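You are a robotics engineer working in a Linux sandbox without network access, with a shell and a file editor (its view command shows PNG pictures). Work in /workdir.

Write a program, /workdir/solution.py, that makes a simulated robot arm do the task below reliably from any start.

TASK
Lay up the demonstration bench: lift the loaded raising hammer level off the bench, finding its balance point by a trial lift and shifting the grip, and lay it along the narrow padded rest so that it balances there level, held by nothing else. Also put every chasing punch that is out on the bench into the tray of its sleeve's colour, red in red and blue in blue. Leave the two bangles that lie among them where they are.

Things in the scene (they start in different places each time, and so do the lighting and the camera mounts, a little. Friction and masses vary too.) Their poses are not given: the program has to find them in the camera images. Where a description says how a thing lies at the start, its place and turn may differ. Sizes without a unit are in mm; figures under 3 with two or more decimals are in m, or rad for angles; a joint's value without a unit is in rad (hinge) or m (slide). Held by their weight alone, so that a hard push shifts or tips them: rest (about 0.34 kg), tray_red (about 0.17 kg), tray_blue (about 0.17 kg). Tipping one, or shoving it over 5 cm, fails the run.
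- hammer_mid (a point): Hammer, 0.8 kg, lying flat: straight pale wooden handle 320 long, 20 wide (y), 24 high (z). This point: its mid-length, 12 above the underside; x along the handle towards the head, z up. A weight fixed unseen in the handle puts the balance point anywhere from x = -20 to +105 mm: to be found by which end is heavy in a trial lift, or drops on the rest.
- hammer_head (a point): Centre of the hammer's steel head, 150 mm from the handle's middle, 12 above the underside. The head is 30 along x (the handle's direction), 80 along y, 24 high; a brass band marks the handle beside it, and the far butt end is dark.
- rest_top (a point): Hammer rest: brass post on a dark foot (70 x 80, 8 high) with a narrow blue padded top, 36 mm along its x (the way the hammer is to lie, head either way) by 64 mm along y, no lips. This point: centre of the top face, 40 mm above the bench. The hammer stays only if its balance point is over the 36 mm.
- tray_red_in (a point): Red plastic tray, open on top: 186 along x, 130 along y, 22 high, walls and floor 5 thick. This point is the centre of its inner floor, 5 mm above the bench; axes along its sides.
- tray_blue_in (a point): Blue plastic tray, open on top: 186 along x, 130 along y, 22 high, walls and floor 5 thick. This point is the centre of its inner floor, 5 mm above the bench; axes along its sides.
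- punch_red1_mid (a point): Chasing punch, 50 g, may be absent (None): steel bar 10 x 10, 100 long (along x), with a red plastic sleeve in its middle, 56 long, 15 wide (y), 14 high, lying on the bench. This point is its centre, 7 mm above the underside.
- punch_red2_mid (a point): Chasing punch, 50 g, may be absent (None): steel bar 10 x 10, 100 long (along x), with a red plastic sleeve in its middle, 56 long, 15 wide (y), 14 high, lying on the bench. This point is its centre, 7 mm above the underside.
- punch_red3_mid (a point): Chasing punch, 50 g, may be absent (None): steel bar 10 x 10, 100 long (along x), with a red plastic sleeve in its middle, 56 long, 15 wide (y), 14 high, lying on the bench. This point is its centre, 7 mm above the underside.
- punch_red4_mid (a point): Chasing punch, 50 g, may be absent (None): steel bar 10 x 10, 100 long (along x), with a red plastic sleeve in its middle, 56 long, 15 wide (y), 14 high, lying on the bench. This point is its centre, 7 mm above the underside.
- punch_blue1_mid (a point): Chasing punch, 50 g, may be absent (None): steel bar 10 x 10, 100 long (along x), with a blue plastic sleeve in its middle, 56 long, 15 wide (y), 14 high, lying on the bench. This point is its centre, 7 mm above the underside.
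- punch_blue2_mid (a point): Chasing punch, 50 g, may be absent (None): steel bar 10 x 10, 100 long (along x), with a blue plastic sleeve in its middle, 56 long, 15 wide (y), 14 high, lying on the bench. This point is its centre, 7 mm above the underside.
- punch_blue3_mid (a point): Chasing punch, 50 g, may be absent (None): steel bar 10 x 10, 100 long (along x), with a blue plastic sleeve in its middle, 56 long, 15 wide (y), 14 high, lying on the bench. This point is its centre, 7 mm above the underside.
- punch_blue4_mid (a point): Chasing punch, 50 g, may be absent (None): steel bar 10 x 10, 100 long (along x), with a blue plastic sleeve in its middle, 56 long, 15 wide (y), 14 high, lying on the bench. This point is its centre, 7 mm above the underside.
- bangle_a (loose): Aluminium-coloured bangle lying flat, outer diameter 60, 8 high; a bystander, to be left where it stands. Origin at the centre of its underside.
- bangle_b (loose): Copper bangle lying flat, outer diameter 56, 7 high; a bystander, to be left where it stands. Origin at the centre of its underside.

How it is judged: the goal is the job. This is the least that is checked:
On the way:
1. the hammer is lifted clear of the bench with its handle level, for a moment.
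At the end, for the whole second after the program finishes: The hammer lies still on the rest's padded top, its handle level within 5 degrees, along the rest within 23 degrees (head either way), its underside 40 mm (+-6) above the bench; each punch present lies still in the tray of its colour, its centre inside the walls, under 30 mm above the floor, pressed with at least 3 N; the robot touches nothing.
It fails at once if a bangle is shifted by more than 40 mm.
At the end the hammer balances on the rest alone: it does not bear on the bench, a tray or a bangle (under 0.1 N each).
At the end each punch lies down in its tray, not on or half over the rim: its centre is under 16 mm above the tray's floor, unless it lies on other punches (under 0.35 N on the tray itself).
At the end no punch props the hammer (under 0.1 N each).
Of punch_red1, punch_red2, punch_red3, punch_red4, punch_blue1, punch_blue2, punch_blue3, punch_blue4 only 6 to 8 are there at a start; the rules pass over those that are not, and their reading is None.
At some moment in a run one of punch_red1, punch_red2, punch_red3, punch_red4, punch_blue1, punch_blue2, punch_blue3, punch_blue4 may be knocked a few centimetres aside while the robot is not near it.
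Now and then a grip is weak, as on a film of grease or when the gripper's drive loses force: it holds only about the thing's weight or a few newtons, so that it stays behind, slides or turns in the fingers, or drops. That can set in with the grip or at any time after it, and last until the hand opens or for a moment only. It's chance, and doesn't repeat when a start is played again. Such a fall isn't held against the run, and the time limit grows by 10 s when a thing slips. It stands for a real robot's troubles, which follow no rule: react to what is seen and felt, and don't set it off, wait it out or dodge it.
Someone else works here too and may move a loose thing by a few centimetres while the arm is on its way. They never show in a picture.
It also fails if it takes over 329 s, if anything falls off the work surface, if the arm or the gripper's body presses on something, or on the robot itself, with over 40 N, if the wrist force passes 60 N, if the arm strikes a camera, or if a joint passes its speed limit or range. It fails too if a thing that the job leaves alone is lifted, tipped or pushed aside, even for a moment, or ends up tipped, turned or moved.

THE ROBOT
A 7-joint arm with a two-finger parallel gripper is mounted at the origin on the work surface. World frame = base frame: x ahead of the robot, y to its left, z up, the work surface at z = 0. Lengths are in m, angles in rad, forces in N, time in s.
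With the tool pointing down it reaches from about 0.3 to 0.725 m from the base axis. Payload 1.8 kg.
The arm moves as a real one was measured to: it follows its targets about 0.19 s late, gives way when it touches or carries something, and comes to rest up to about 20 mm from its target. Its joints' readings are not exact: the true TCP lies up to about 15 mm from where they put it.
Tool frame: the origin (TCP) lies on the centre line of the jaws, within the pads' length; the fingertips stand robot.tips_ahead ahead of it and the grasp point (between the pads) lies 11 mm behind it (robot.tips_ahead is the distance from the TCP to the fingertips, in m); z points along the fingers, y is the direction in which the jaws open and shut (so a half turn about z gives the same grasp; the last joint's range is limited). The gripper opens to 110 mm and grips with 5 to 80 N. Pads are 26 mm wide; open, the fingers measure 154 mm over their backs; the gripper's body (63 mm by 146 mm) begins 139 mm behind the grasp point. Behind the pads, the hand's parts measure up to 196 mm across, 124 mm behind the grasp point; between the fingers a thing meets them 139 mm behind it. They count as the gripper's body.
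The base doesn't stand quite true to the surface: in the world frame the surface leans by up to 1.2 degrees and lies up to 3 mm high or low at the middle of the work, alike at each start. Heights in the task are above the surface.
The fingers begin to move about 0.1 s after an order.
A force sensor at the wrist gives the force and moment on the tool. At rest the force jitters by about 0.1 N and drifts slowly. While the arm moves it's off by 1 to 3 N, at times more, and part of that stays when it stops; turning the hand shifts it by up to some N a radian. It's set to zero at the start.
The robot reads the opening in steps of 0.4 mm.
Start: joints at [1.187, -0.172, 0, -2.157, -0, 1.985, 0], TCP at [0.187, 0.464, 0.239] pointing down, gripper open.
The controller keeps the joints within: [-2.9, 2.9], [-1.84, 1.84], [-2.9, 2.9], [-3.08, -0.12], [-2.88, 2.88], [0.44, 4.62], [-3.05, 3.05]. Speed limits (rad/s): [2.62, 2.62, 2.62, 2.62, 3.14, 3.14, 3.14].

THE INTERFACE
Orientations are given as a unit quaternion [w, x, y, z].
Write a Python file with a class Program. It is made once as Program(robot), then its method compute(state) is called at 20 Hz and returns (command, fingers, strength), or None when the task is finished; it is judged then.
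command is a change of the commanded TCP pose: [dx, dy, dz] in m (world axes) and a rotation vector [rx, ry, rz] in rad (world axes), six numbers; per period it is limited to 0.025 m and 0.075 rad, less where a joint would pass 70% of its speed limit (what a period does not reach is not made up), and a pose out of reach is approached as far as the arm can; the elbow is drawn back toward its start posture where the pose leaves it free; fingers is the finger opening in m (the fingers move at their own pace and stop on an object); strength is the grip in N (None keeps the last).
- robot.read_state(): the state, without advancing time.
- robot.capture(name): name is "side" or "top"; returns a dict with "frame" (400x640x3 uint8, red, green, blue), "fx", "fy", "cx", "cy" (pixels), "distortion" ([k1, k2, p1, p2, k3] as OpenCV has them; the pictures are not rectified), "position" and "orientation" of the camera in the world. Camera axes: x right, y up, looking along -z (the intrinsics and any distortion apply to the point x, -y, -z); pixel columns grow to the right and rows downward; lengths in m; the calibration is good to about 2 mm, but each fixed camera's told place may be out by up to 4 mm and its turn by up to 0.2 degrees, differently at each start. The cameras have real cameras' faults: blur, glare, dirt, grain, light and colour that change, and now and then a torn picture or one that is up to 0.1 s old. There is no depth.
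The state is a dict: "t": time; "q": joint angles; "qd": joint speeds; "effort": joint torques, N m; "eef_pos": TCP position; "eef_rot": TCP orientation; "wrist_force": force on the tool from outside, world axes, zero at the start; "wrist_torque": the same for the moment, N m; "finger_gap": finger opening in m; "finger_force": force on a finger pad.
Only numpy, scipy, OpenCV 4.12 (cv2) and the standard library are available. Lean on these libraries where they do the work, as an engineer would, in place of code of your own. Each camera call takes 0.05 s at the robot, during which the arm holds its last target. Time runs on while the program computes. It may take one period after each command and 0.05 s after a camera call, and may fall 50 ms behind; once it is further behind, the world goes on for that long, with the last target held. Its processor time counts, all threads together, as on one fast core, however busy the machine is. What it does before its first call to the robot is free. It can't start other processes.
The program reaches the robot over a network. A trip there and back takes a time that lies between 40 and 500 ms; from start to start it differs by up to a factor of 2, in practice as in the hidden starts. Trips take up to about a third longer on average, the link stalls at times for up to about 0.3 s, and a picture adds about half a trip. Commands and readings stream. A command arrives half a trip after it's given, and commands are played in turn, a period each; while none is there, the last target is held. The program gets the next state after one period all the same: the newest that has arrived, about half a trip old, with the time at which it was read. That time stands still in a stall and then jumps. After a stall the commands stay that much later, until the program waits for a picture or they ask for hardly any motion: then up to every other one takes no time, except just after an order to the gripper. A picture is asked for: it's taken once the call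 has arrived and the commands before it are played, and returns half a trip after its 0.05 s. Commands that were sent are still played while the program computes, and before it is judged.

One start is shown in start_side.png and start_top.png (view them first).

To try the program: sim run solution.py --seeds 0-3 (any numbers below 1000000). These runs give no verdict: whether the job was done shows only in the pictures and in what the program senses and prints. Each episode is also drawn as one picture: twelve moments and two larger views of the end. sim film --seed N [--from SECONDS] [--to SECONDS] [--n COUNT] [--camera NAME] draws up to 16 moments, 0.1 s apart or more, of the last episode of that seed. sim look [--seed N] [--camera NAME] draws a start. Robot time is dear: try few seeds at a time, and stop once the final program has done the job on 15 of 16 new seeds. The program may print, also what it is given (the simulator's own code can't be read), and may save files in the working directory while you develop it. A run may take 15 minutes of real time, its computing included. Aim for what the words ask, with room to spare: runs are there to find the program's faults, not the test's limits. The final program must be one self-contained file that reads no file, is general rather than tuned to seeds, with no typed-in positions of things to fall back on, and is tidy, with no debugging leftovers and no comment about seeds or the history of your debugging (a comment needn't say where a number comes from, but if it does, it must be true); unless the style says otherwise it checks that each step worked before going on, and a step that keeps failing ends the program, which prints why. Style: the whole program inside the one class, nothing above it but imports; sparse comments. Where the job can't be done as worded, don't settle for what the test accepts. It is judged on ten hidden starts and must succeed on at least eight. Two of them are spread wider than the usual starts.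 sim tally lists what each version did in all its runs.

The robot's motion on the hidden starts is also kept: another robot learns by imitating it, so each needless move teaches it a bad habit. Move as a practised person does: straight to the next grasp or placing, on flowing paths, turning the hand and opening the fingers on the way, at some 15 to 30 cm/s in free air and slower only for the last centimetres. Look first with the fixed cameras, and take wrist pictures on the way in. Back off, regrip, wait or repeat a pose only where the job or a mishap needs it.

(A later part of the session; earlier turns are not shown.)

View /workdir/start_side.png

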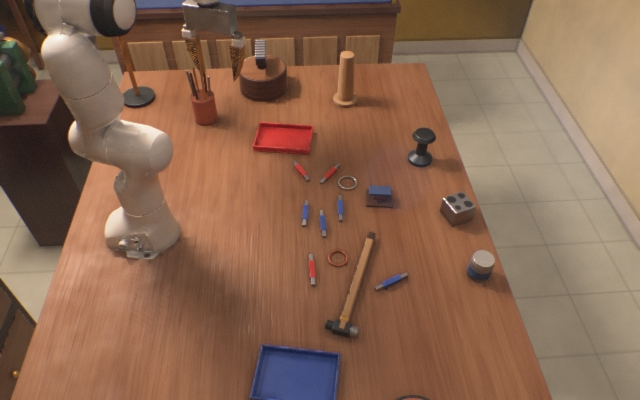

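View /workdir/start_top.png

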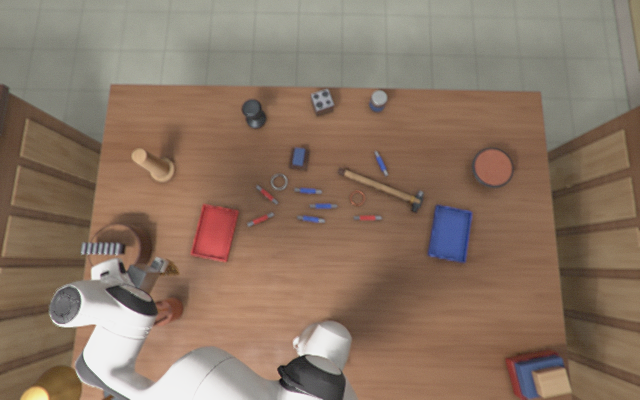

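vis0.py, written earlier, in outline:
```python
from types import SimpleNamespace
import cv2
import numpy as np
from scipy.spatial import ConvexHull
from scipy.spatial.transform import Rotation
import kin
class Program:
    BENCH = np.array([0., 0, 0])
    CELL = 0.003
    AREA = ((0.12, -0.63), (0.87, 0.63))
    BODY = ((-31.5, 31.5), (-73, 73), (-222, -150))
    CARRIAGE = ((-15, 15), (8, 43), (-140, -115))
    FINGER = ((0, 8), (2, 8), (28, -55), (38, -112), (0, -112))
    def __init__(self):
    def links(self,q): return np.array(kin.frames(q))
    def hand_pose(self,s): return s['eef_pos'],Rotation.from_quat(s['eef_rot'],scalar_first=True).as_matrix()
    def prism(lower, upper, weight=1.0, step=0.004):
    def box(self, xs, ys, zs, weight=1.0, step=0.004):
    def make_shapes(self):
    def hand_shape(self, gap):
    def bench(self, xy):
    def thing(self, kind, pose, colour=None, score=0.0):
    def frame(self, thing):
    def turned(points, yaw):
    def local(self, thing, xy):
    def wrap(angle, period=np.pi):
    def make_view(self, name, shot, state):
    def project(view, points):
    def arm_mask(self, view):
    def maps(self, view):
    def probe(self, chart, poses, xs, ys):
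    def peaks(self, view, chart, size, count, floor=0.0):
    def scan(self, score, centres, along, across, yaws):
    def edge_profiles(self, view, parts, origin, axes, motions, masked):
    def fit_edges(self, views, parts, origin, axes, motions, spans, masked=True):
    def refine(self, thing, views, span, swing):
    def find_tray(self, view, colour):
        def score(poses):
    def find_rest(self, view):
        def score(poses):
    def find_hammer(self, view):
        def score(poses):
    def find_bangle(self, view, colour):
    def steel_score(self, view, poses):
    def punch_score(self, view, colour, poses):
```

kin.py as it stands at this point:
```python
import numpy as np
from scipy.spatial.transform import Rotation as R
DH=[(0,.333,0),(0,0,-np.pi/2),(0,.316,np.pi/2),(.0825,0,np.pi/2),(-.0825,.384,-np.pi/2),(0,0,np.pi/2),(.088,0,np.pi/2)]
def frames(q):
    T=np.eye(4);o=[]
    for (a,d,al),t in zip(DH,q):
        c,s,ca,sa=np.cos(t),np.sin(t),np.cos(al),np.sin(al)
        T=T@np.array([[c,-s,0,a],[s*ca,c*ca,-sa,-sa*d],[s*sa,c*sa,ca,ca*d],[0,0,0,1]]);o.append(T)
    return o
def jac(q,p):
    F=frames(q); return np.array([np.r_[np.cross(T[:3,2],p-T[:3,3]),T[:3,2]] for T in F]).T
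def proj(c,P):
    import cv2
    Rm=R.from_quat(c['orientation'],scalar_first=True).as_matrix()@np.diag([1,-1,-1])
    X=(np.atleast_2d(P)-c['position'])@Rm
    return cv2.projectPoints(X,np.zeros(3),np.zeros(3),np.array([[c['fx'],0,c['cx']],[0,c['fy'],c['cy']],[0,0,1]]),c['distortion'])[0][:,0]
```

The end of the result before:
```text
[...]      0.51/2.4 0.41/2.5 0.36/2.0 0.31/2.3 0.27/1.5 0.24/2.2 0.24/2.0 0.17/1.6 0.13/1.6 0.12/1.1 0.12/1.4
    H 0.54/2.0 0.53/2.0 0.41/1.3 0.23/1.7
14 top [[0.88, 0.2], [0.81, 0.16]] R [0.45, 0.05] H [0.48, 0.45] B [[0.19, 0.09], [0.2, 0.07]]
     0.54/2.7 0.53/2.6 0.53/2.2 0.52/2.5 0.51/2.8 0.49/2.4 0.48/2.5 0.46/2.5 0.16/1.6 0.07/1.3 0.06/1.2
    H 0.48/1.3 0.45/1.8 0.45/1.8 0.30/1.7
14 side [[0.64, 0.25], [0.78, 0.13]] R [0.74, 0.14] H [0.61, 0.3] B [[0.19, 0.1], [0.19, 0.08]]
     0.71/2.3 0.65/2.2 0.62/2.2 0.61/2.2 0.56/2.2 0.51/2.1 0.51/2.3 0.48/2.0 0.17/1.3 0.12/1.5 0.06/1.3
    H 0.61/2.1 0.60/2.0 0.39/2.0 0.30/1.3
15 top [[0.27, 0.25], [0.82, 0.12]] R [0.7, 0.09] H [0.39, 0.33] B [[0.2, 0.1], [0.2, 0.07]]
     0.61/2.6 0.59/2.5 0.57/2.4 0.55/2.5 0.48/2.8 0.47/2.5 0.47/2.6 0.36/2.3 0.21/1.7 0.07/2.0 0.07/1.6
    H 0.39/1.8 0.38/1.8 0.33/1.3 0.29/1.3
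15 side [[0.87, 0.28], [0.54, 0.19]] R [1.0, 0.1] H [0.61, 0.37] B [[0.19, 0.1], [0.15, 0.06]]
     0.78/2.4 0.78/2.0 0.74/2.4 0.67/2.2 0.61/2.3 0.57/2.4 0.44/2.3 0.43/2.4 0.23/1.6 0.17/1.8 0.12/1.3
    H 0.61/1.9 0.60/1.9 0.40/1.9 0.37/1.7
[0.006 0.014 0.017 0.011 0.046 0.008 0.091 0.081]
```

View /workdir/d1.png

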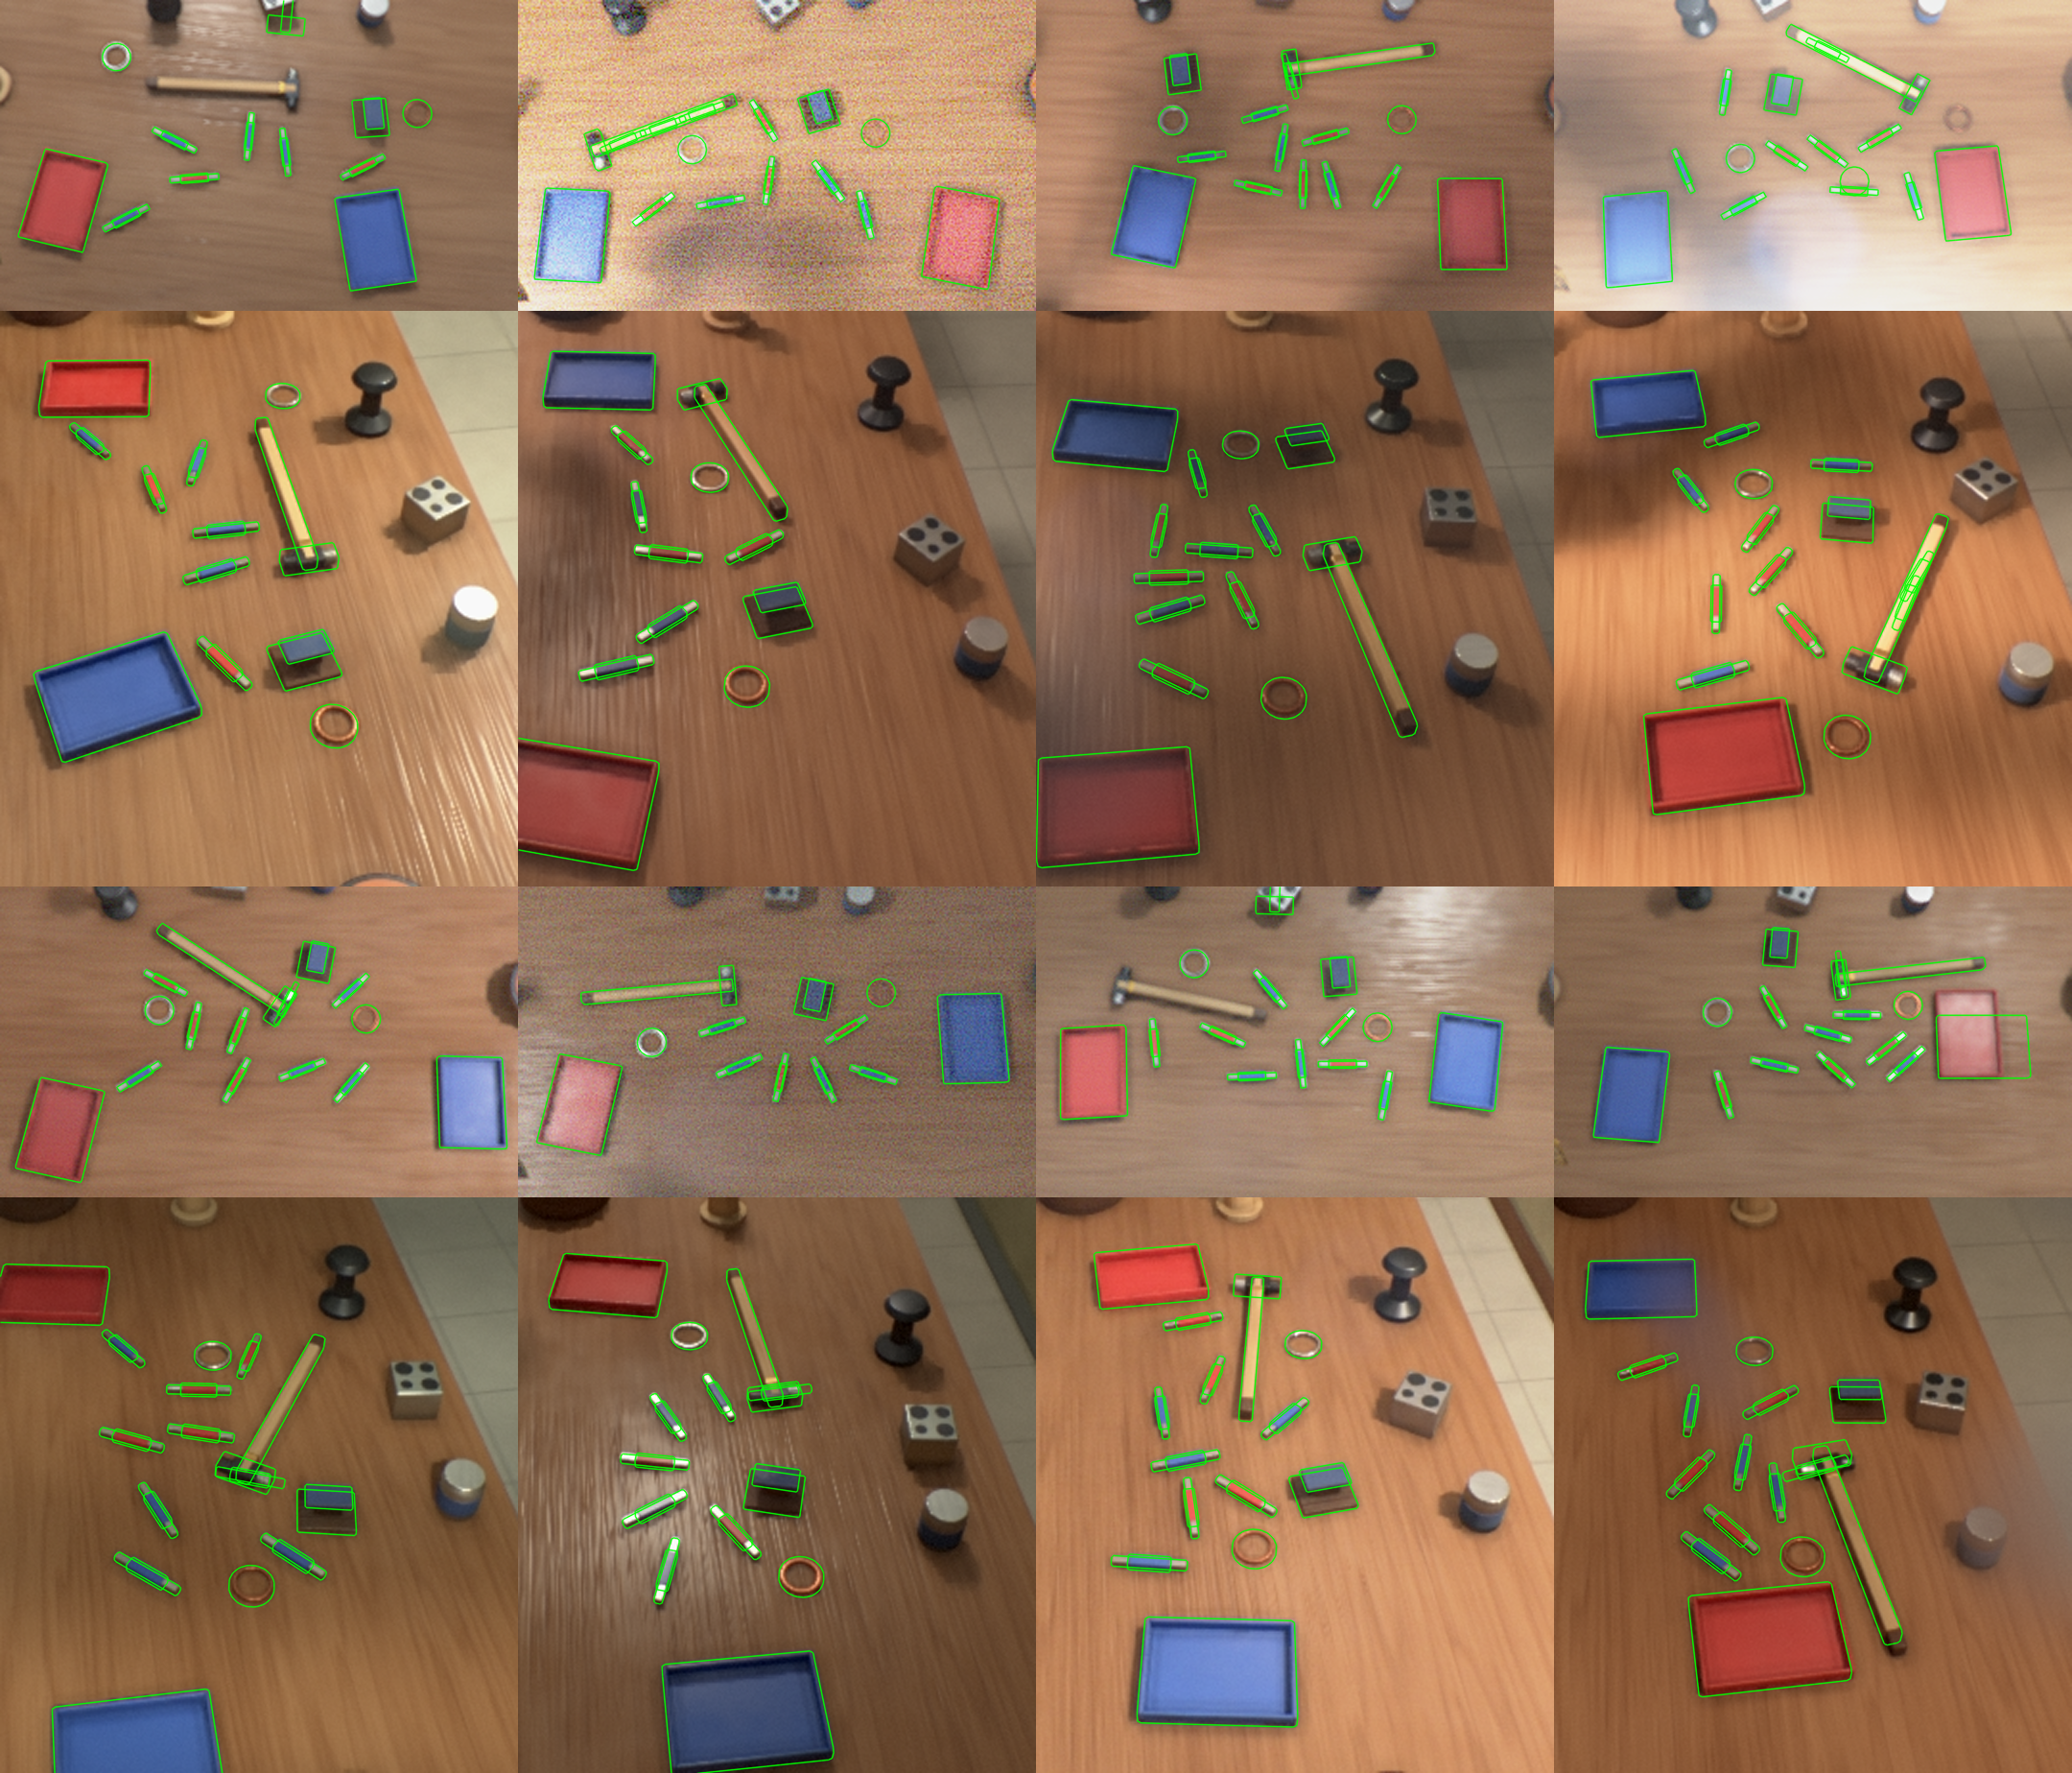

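```bash
cd /workdir; cat > t2.py <<'E'
import pickle,numpy as np
np.set_printoptions(precision=2,suppress=True,linewidth=160)
res=pickle.load(open('res.pk','rb'))
rows=[];oth=[]
for i,r in enumerate(res):
    (e1,A),(e2,B)=r['top'],r['side']
    for a in A:
        for b in B:
            if a.kind==b.kind and a.colour==b.colour and np.linalg.norm(a.xy-b.xy)<.03 and (a.kind!='punch' or min(a.score,b.score)>.28):
                g=(e2[:2]-b.xy)/e2[2]-(e1[:2]-a.xy)/e1[2]
                (rows if a.kind=='punch' else oth).append((i,a.xy,a.xy-b.xy,g,(a.yaw-b.yaw+np.pi/2)%np.pi-np.pi/2,a.kind))
n=len(res);M=[];y=[]
for i,xy,d,g,da,k in rows:
    for k in(0,1):
        m=np.zeros(3+2*n);m[:3]=g[k]*np.r_[1,xy-[.5,0]];m[3+2*i+k]=1;M.append(m);y.append(d[k])
M=np.vstack([M,np.c_[np.zeros((2*n,3)),np.eye(2*n)*.2]]);y=np.r_[y,np.zeros(2*n)]
x=np.linalg.lstsq(M,y,rcond=None)[0];print(x[:3]*1000,x[3:].reshape(-1,2).T*1000)
r=(y-M@x)[:-2*n].reshape(-1,2)*1000;print(r.std(0),abs(r).max(0),np.degrees(np.std([r[4] for r in rows])),np.degrees(np.max([abs(r[4]) for r in rows])))
for kind in('tray','rest','hammer','bangle'):
    print(kind);print(np.array([np.r_[(d-g*(x[:3]@np.r_[1,xy-[.5,0]])-x[3+2*i:5+2*i])*1000,np.degrees(da)] for i,xy,d,g,da,k in oth if k==kind]).T.round(1))
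for kind in('tray','rest','hammer','punch'):
    a=np.array([np.r_[t.xy,np.linalg.norm(t.xy),np.degrees(t.yaw)%180] for r in res for t in r['side'][1] if t.kind==kind and t.score>.3]);print(kind,a.min(0),a.max(0))
E
python3 t2.py
cat > t3.py <<'E'
import pickle,glob,cv2,numpy as np,time
from vis0 import Program
from scipy.optimize import minimize
cv2.setNumThreads(1);np.set_printoptions(precision=1,suppress=True,linewidth=160)
P=Program();V=[]
for f in sorted(glob.glob('log/ex1*')):
    L,pics=pickle.load(open(f,'rb'))
    V+=[P.make_view('side',s,st) for s,t,st in pics[:8]]
tiles=[]
for v in V:
    p,ax=P.hand_pose(v.state);parts=P.hand_shape(v.state['finger_gap'])
    d,q=P.fit_edges([v],parts,p,ax,np.eye(6)[:2],(.02,.025),False);print(p*1000,d*1000,round(q,2))
    p=p+np.r_[d,0]
    c0=P.project(v,p)[0].round().astype(int)-[40,85];k=5
    im=cv2.resize(cv2.copyMakeBorder(v.rgb[...,::-1],100,100,100,100,0)[c0[1]+100:c0[1]+200,c0[0]+100:c0[0]+180],None,fx=k,fy=k,interpolation=cv2.INTER_CUBIC)
    for part in parts:
        for u in P.project(v,p+part.points@ax.T): cv2.circle(im,tuple(((u-c0+.5)*k).astype(int)),1,(0,255,0),-1)
    tiles.append(im)
cv2.imwrite('f0.png',np.vstack([np.hstack(tiles[i:i+4]) for i in(0,4,12)]))
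E
python3 t3.py
```

View /workdir/f0.png

```text
[-3.69 14.82  1.6 ] [[ 6.29 -3.65 -0.9   1.63 -0.12  0.65 -3.94  2.56  1.57  9.56  1.73 -4.62  6.56  5.76 -0.97  0.62]
 [ 1.21 11.68 -1.85 -3.4   2.54 -0.97 -3.06  5.17 -2.15 -1.7  -7.42 -3.83 -1.32 -0.01  6.85  2.83]]
[1.03 0.99] [2.25 2.36] 1.1667929197356515 3.1082960385847236
tray
[[ 0.6 -1.8 -4.6  0.1 -0.2 -2.   0.9  0.2  0.6 -1.2 -3.5  2.4  0.1 -1.1 -0.2 -1.2  3.4 -2.1 -1.4  2.6 -1.2  2.7 -1.7  1.5  3.  -4.  -0.8 -0.7 -0.1 -1.2 -1.7]
 [ 2.3  0.8  2.1 -0.9  1.4  4.3  1.6  1.1  3.  -1.8  2.4 -1.3  1.3  0.5  1.8  0.2 -2.  -0.1  1.3 -2.2  4.6 -2.5  2.9 -1.4  2.5  3.3  2.8  1.3 -2.2 -1.1 -1.6]
 [ 0.1 -0.4  0.3 -1.   0.8 -0.8 -1.4  0.7 -1.8 -0.1 -0.9  0.7 -0.2 -0.3  0.3 -0.5 -0.5 -0.3 -0.1 -1.2 -1.2 -0.7 -0.3 -0.5 -1.8 -1.1  0.4  0.3  1.7 -0.1 -0.9]]
rest
[[ 0.1 -0.3 -1.1  0.1 -0.5 -0.5 -0.6 -1.1 -0.4 -1.9 -0.6  1.3 -0.5  1.6 -0.3  0.2]
 [ 0.4  0.6  1.1 -2.1 -2.1 -2.2  0.8  2.4 -0.   1.1 -1.3  1.9  2.5  1.4 -0.2  4.4]
 [ 1.1 -0.1 -1.2  0.2 -1.   0.  -2.3  0.5  0.   3.8  0.   0.   0.3  3.2 -1.4  1.5]]
hammer
[[ -0.2   1.4   2.    0.8   2.6  -0.8   0.6   1.1   3.8   2.    1.3   2.1   4.1   2.2]
 [ -0.1   0.    1.2  -0.4   3.9   0.9  -2.6   1.9  -2.1   0.9   2.4   0.9   1.5 -19.3]
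 [ -0.4  -0.1  -0.5  -0.7   0.3  -0.3  -0.2  -0.1  -0.4  -0.2  -0.4  -0.9  -0.5   0. ]]
bangle
[[-2.3 -2.6  1.4  1.1 -7.5  1.5  1.8  1.1  0.3 -2.7  0.1 -1.8 -1.9  1.1  2.   1.8  0.4  0.4 -1.   2.  -0.5  0.1  0.   0.7  0.9  1.6 -1.7  3.1  0.1]
 [ 3.  -2.3  2.8 -1.9  4.1 -2.1 -1.9  0.7 -1.6  3.  -5.2 -2.3  0.4  0.5  5.1 -2.9  3.9 -2.4  3.9 -2.3 -3.7  3.5 -2.2  2.8 -1.5  3.8 -0.5  2.6 -0.6]
 [ 0.   0.   0.   0.   0.   0.   0.   0.   0.   0.   0.   0.   0.   0.   0.   0.   0.   0.   0.   0.   0.   0.   0.   0.   0.   0.   0.   0.   0. ]]
tray [ 0.31 -0.46  0.42  0.  ] [  0.55   0.43   0.69 178.85]
rest [ 0.59 -0.21  0.59 73.93] [  0.7    0.24   0.71 100.52]
hammer [ 0.52 -0.26  0.52 57.37] [  0.71   0.25   0.72 108.77]
punch [ 0.35 -0.39  0.42  0.  ] [  0.73   0.29   0.74 172.5 ]
[186.  460.6 235.2] [ -1.  -17.4] 1.56
[442.8 244.1 119.9] [ -7.1 -13.9] 1.51
[446.  246.3  67.4] [ -6.9 -12.6] 1.62
[447.8   3.1  67. ] [-11.4 -11.1] 1.57
[595.8   1.6  68.9] [-10.4 -11.1] 1.98
[ 596.6 -193.    68.1] [-10.8  -5.5] 1.66
[ 398.3 -193.8   67.6] [-7.2 -4.4] 1.99
[301.6 -97.3  68. ] [-7.9 -2.1] 2.27
[186.  460.6 235.2] [  2.9 -19.4] 1.7
[442.8 244.1 119.9] [ -3.5 -16. ] 1.75
[446.  246.2  67.3] [ -3.9 -15.5] 1.73
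[447.8   3.1  67. ] [ -8.3 -13.9] 1.93
[595.8   1.6  68.9] [ -8.2 -14.7] 2.0
[ 596.6 -193.    68.1] [-8.9 -7.1] 1.51
[ 398.3 -193.8   67.6] [-4.7 -7.1] 2.19
[301.6 -97.3  68. ] [-5.4 -4.4] 2.18
```

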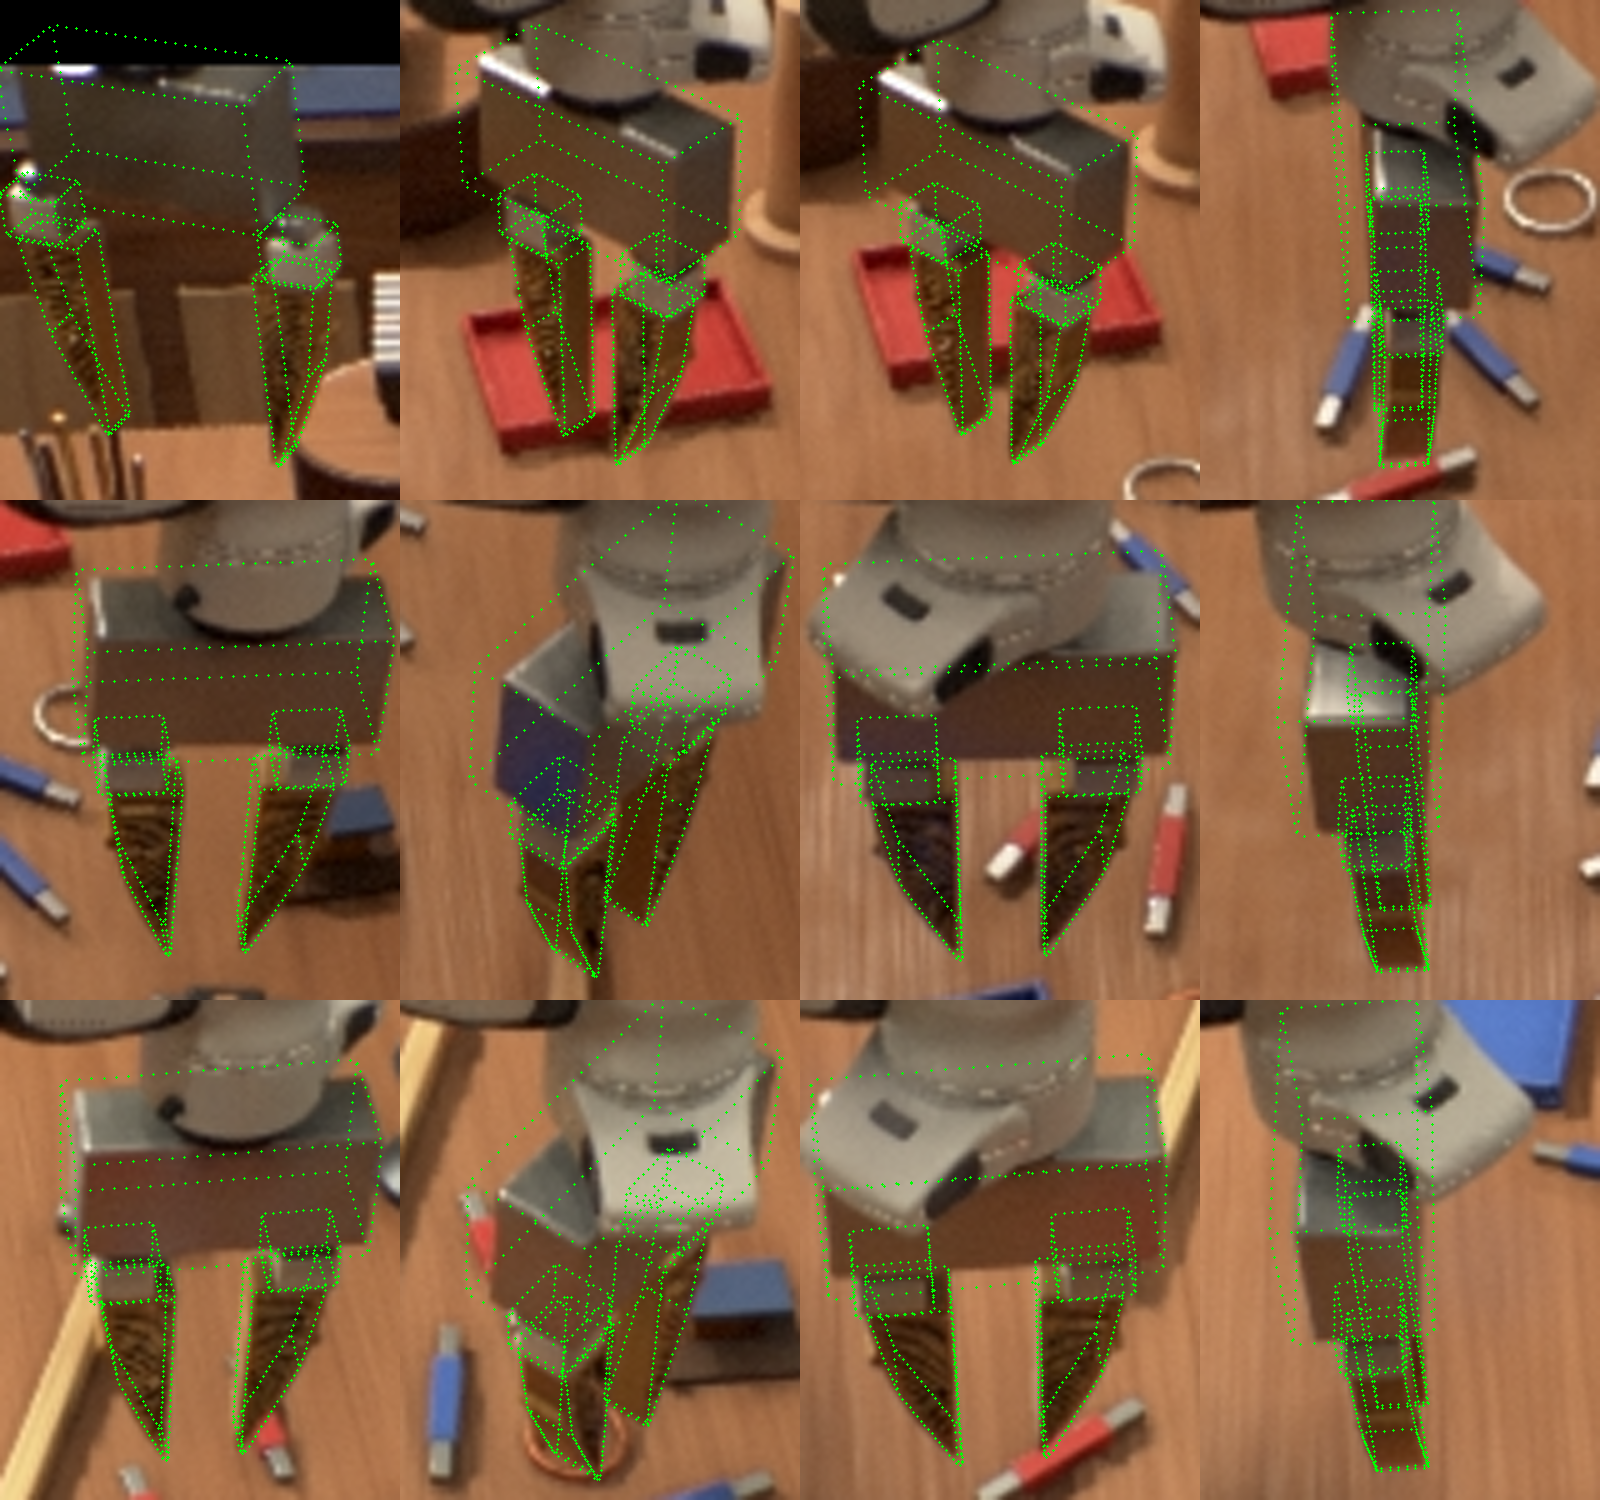

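```bash
cd /workdir; cat > t4.py <<'E'
src=open('t3.py').read()
exec(src[:src.index('tiles=[]')])
from scipy.spatial.transform import Rotation as R
def setp(x):
    P.BODY=((-x[0],x[0]),(-x[1],x[1]),(x[2],x[3]));P.CARRIAGE=((-x[4],x[4]),(x[5],x[6]),(x[7],x[8]))
    P.FINGER=((0,8),(x[9],8),(x[10],x[11]),(x[12],x[8]),(0,x[8]))
x=np.array([23,70,-222,-152,14,10,41,-135,-112,2,28,-55,38.])
V=[v for i,v in enumerate(V) if i%8]
def pose():
    o=[]
    for v in V:
        p,ax=P.hand_pose(v.state);parts=P.hand_shape(v.state['finger_gap'])
        d,q=P.fit_edges([v],parts,p,ax,np.eye(6)[:2],(.02,.025),False);p=p+np.r_[d,0]
        d2,q=P.fit_edges([v],parts,p,ax,np.eye(6)[[0,1,4,5]],(.003,.003,.02,.03),False)
        o.append((p+np.r_[d2[:2],0],R.from_rotvec([0,*d2[2:]]).as_matrix()@ax,np.r_[d+d2[:2],d2[2:]]*1000,q))
    return o
def sc(x,o):
    setp(x);s=0
    for v,(p,ax,_,_) in zip(V,o):
        pr,sh=P.edge_profiles(v,P.hand_shape(v.state['finger_gap']),p,ax,np.eye(6)[:1],False);s+=pr[:,24].mean()/pr.mean()
    return s/len(V)
for it in range(4):
    setp(x);o=pose()
    for j in range(len(x)):
        c=[x+np.eye(len(x))[j]*d for d in ((-6,-4,-2,0,2,4,6) if it<2 else (-2,-1,0,1,2)) if j!=9 or x[9]+d>=.5];s=[sc(y,o) for y in c];x=c[np.argmax(s)]
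    print(x,max(s))
setp(x)
for a in pose():print(a[2],round(a[3],2))
exec(src[src.index('tiles=[]'):].replace('(0,4,12)','(0,4,10)'))
E
python3 t4.py
```

View /workdir/f0.png

```text
[  23.   72. -218. -152.   14.   12.   41. -135. -112.    2.   28.  -53.   40.] 2.0545887296657077
[  23.   72. -218. -150.   14.   12.   41. -135. -110.    2.   28.  -53.   40.] 2.063864860576076
[  23.   72. -217. -148.   14.   11.   41. -135. -110.    1.   29.  -53.   40.] 2.0792512680194752
[  23.   72. -217. -148.   14.   11.   42. -134. -110.    1.   29.  -53.   40.] 2.0821813241317755
[-9.2 -9.3 29.4 -8.1] 1.67
[ -8.1 -10.   18.9   1.8] 1.8
[-10.3  -5.3  17.7   5.2] 1.73
[-10.5  -7.8  21.1 -33.4] 2.25
[-12.   -5.4  29.4  -3.4] 1.86
[ -7.7  -1.8  14.2 -44.1] 2.24
[-8.9 -0.6 24.6 -5.2] 2.53
[ -4.1 -14.4   8.2  -1.8] 1.97
[ -4.6 -15.    9.4  -7. ] 1.92
[-7.9 -8.8 17.7  5.2] 2.15
[ -7.7 -11.4  15.4 -44.1] 2.2
[-9.8 -7.2 25.8 -3.4] 1.61
[ -5.3  -4.5   9.4 -44.1] 2.43
[-5.9 -4.8 25.9  5.2] 2.49
[442.8 244.1 119.9] [-6.1 -8.6] 1.61
[446.  246.3  67.4] [-6.4 -8.8] 1.76
[447.8   3.1  67. ] [-8.6 -5.3] 1.69
[595.8   1.6  68.9] [-9.2 -8. ] 2.04
[ 596.6 -193.    68.1] [-9.6 -5.3] 1.69
[ 398.3 -193.8   67.6] [-7.1 -3.2] 2.1
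[301.6 -97.3  68. ] [-7.6 -1.3] 2.5
[442.8 244.1 119.9] [ -3.5 -13.9] 1.91
[446.  246.2  67.3] [ -3.9 -14.3] 1.9
[447.8   3.1  67. ] [-6.4 -8.8] 2.07
[595.8   1.6  68.9] [ -7.1 -12. ] 2.06
[ 596.6 -193.    68.1] [-7.2 -6.3] 1.53
[ 398.3 -193.8   67.6] [-4.4 -5.3] 2.29
[301.6 -97.3  68. ] [-4.7 -4.8] 2.39
```

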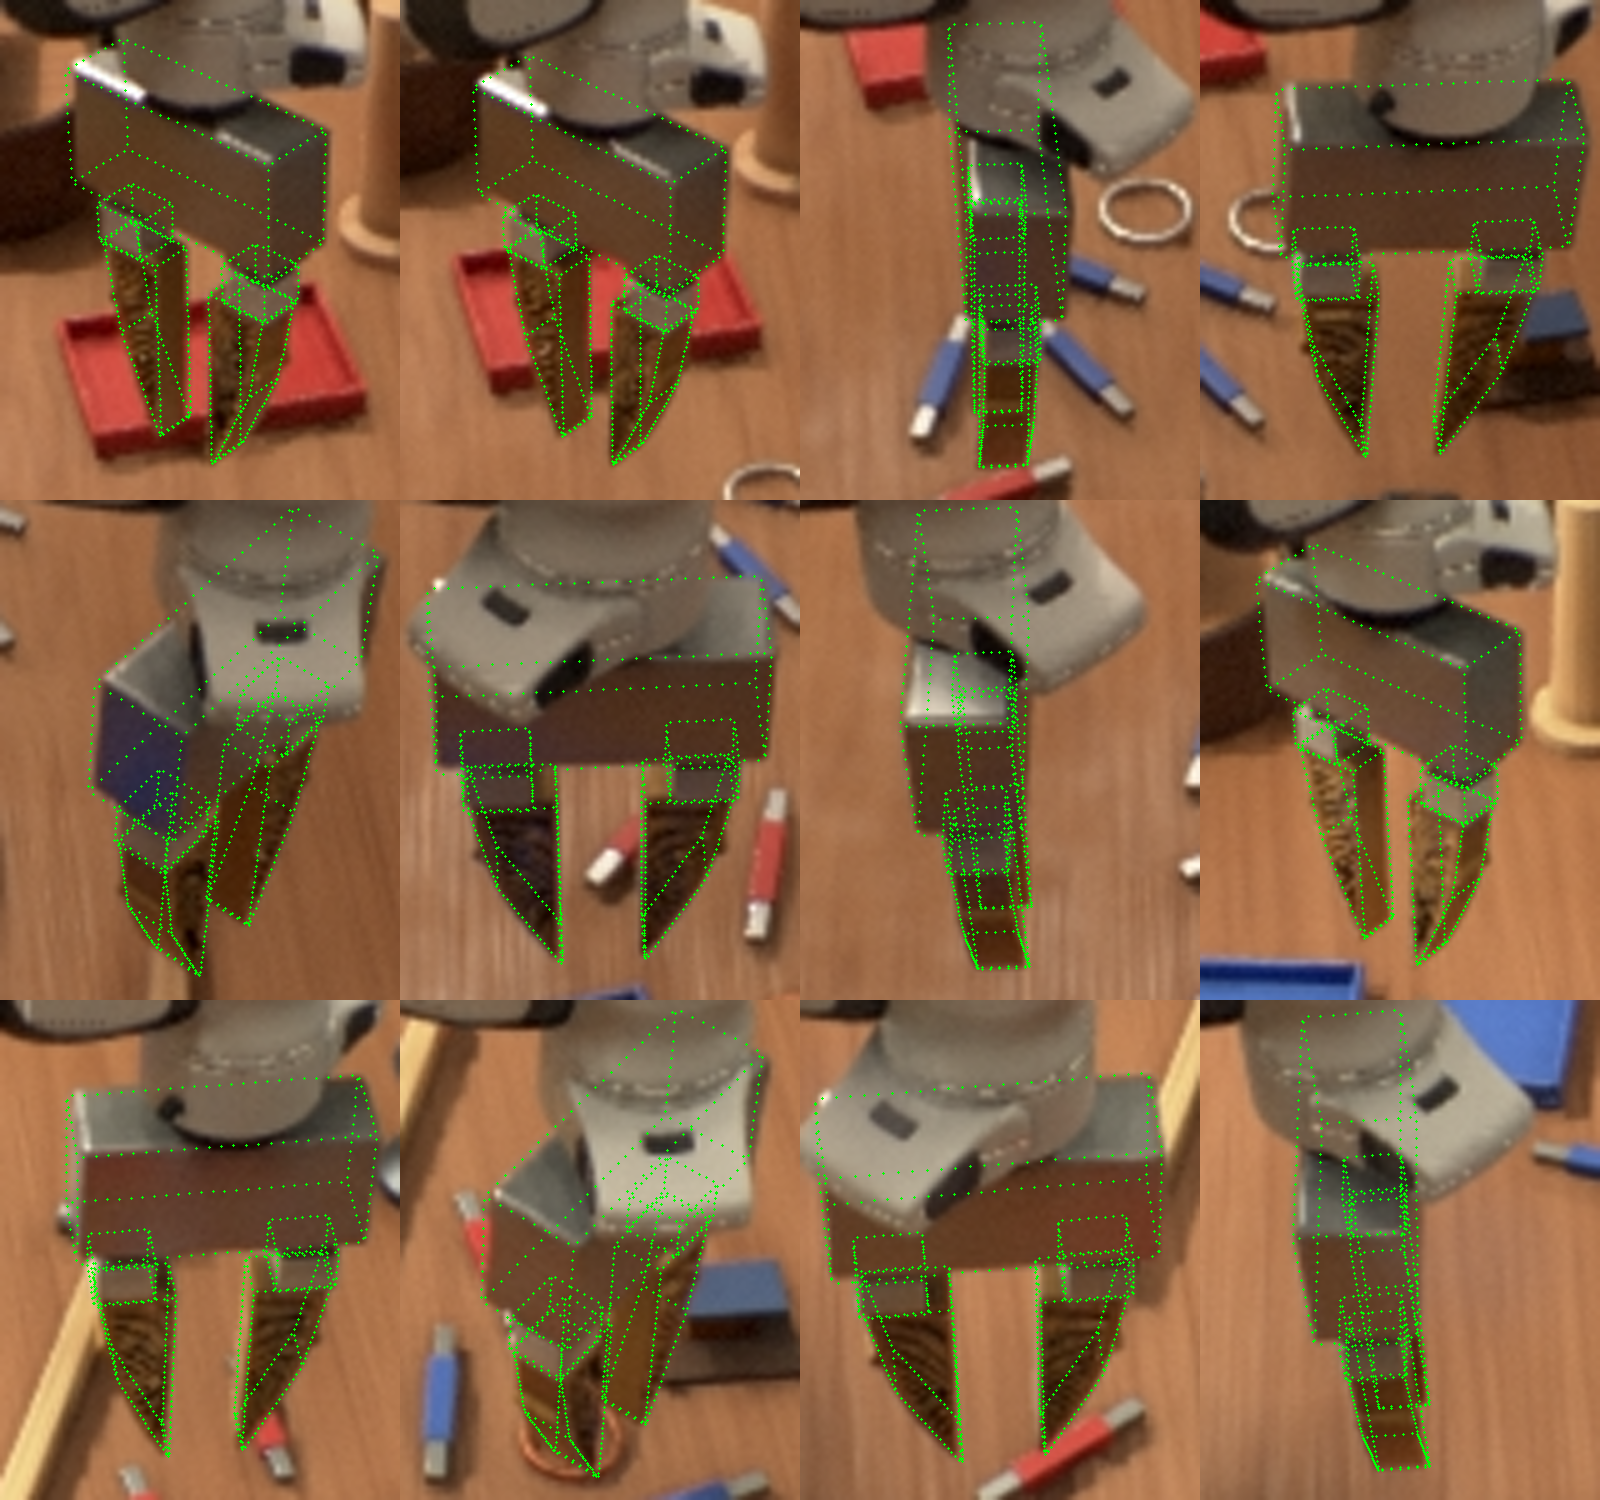

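```bash
cd /workdir; cat > a7.py <<'E'
import pickle,glob,numpy as np,cv2
from kin import *
np.set_printoptions(precision=3,suppress=True,linewidth=160)
for f in sorted(glob.glob('log/ex1*')):
    L,pics=pickle.load(open(f,'rb'))
    S=[l[0] for l in L if l[0]['t']<39 and abs(l[0]['qd']).max()<.1]
    A=[];b=[]
    for s in S:
        ax=R.from_quat(s['eef_rot'],scalar_first=True).as_matrix()
        A.append(np.c_[np.cross(ax.T,[0,0,-1]).T,ax[:,:2],np.eye(3)[:,:2]][:2]);b.append(s['wrist_torque'][:2])
    A=np.vstack(A);b=np.hstack(b);x=np.linalg.lstsq(A[:,[2,3,4,5,6]],b,rcond=None)[0];print(x,b.std(),(b-A[:,[2,3,4,5,6]]@x).std())
    for l in L:
        s=l[0]
        if s['wrist_force'][2]>5 and int(s['t']*20)%12==0: print(s['wrist_force'],s['wrist_torque'],R.from_quat(s['eef_rot'],scalar_first=True).as_matrix()[:,2])
o=[]
for i,f in enumerate(sorted(glob.glob('cap/*.pkl'))):
    d=pickle.load(open(f,'rb'))
    for c in('top','side'):
        F=np.array([cv2.GaussianBlur(x['frame'].mean(2),(0,0),1.5) for x in d[c]]);F/=F.mean((1,2),keepdims=True);m=np.median(F,0)
        e=abs(F-m).mean(2).max(1)
        for k in range(4): o.append((e[k]/np.median(e),i,c,k))
o.sort(reverse=True);print(o[:8])
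fs=sorted(glob.glob('cap/*.pkl'));ims=[]
for _,i,c,k in o[:3]:
    d=pickle.load(open(fs[i],'rb'));ims.append(np.hstack([d[c][k]['frame'],cv2.absdiff(d[c][k]['frame'],d[c][k-1]['frame'])*3])[...,::-1])
cv2.imwrite('o.png',np.vstack(ims))
E
python3 a7.py
```

View /workdir/o.png

```text
[ 2.964  0.05   0.016 -0.089 -0.03 ] 0.041016469148176124 0.016911407619063054
[-3.351  1.626 12.413] [ 0.672  1.337 -0.017] [-0.007  0.004 -1.   ]
[-4.296  2.211 15.544] [ 0.907  1.795 -0.01 ] [-0.006  0.004 -1.   ]
[-4.507  2.154 15.773] [ 0.877  1.792 -0.007] [-0.006  0.004 -1.   ]
[-2.447  1.191 15.693] [ 0.64   1.051 -0.009] [ 0.007  0.001 -1.   ]
[-2.354  1.442 15.14 ] [ 0.631  0.993 -0.029] [ 0.007  0.001 -1.   ]
[-2.34   1.318 14.447] [ 0.648  0.985 -0.046] [ 0.008  0.001 -1.   ]
[-2.033  1.674 14.707] [ 0.65   0.987 -0.038] [ 0.008  0.001 -1.   ]
[ 3.009  0.038 -0.011 -0.063 -0.034] 0.03474367650702536 0.01687251259688873
[-6.067  2.504 16.911] [ 0.946  1.927 -0.002] [-0.006  0.004 -1.   ]
[-6.138  2.562 16.833] [ 0.93   1.947 -0.003] [-0.006  0.004 -1.   ]
[-1.742  0.594  9.668] [ 0.364  0.4   -0.011] [ 0.002  0.002 -1.   ]
[-3.724  1.873 15.314] [ 0.616  1.089 -0.028] [ 0.009  0.    -1.   ]
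[-3.816  1.867 15.245] [ 0.637  1.092 -0.035] [ 0.009  0.    -1.   ]
[(np.float64(2.3708746250615063), 1, 'side', 1), (np.float64(1.8907266756099668), 7, 'top', 1), (np.float64(1.7887677695122481), 6, 'side', 2), (np.float64(1.7273332755693689), 6, 'top', 1), (np.float64(1.6152354004768072), 9, 'side', 2), (np.float64(1.601070050218529), 3, 'side', 3), (np.float64(1.548856592534128), 5, 'top', 1), (np.float64(1.5098481159293997), 4, 'top', 0)]
```

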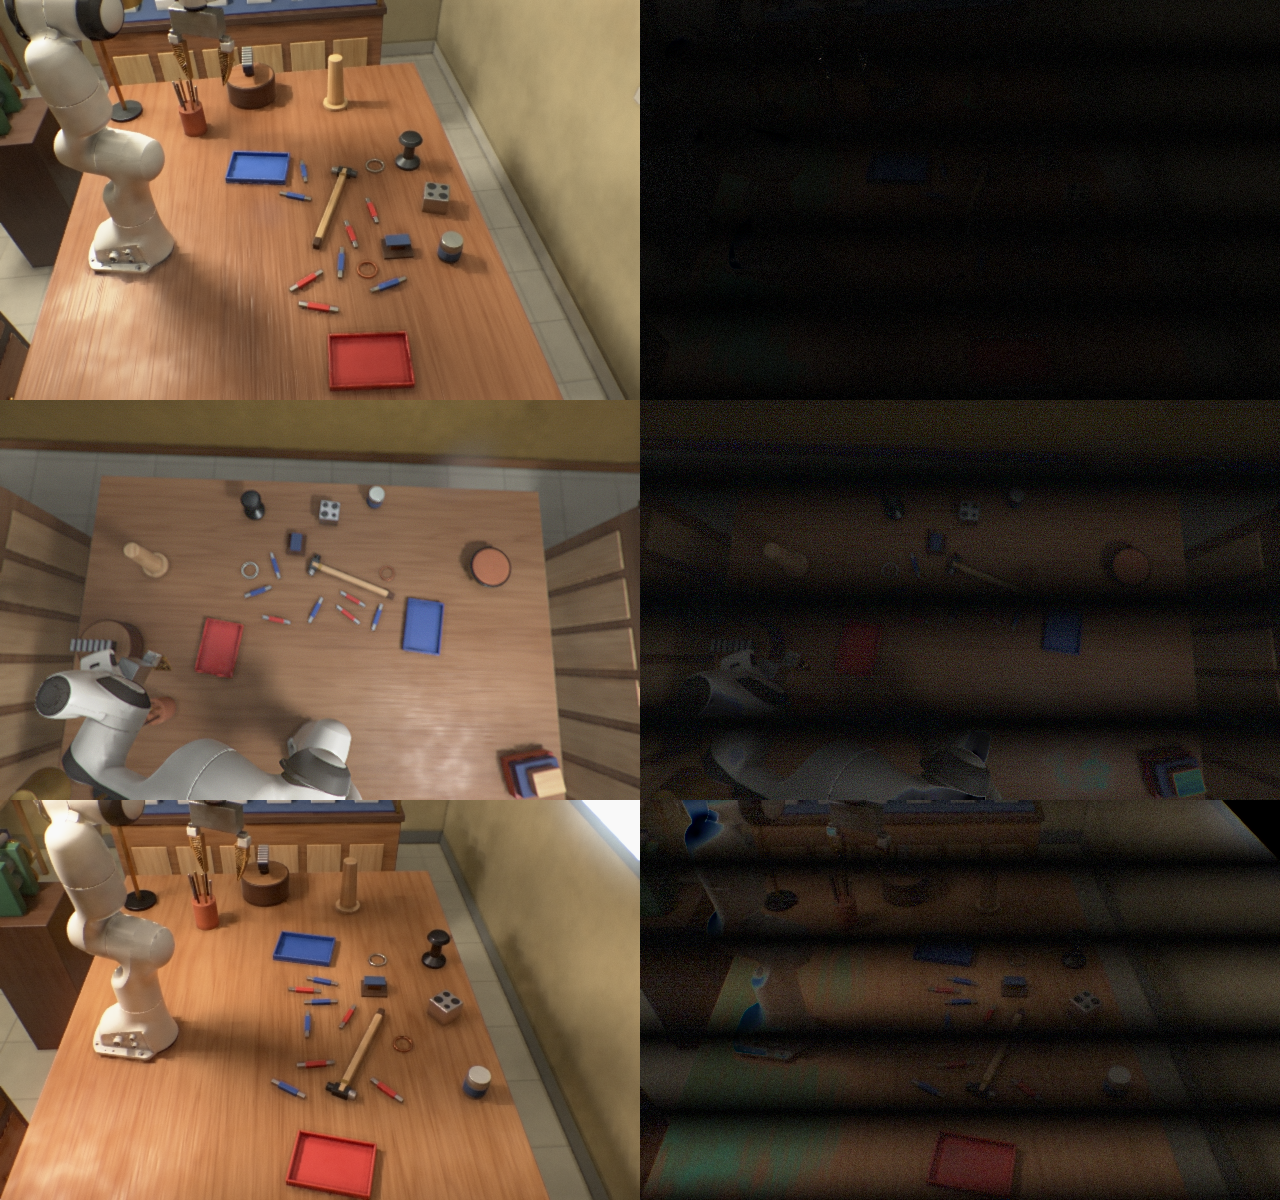

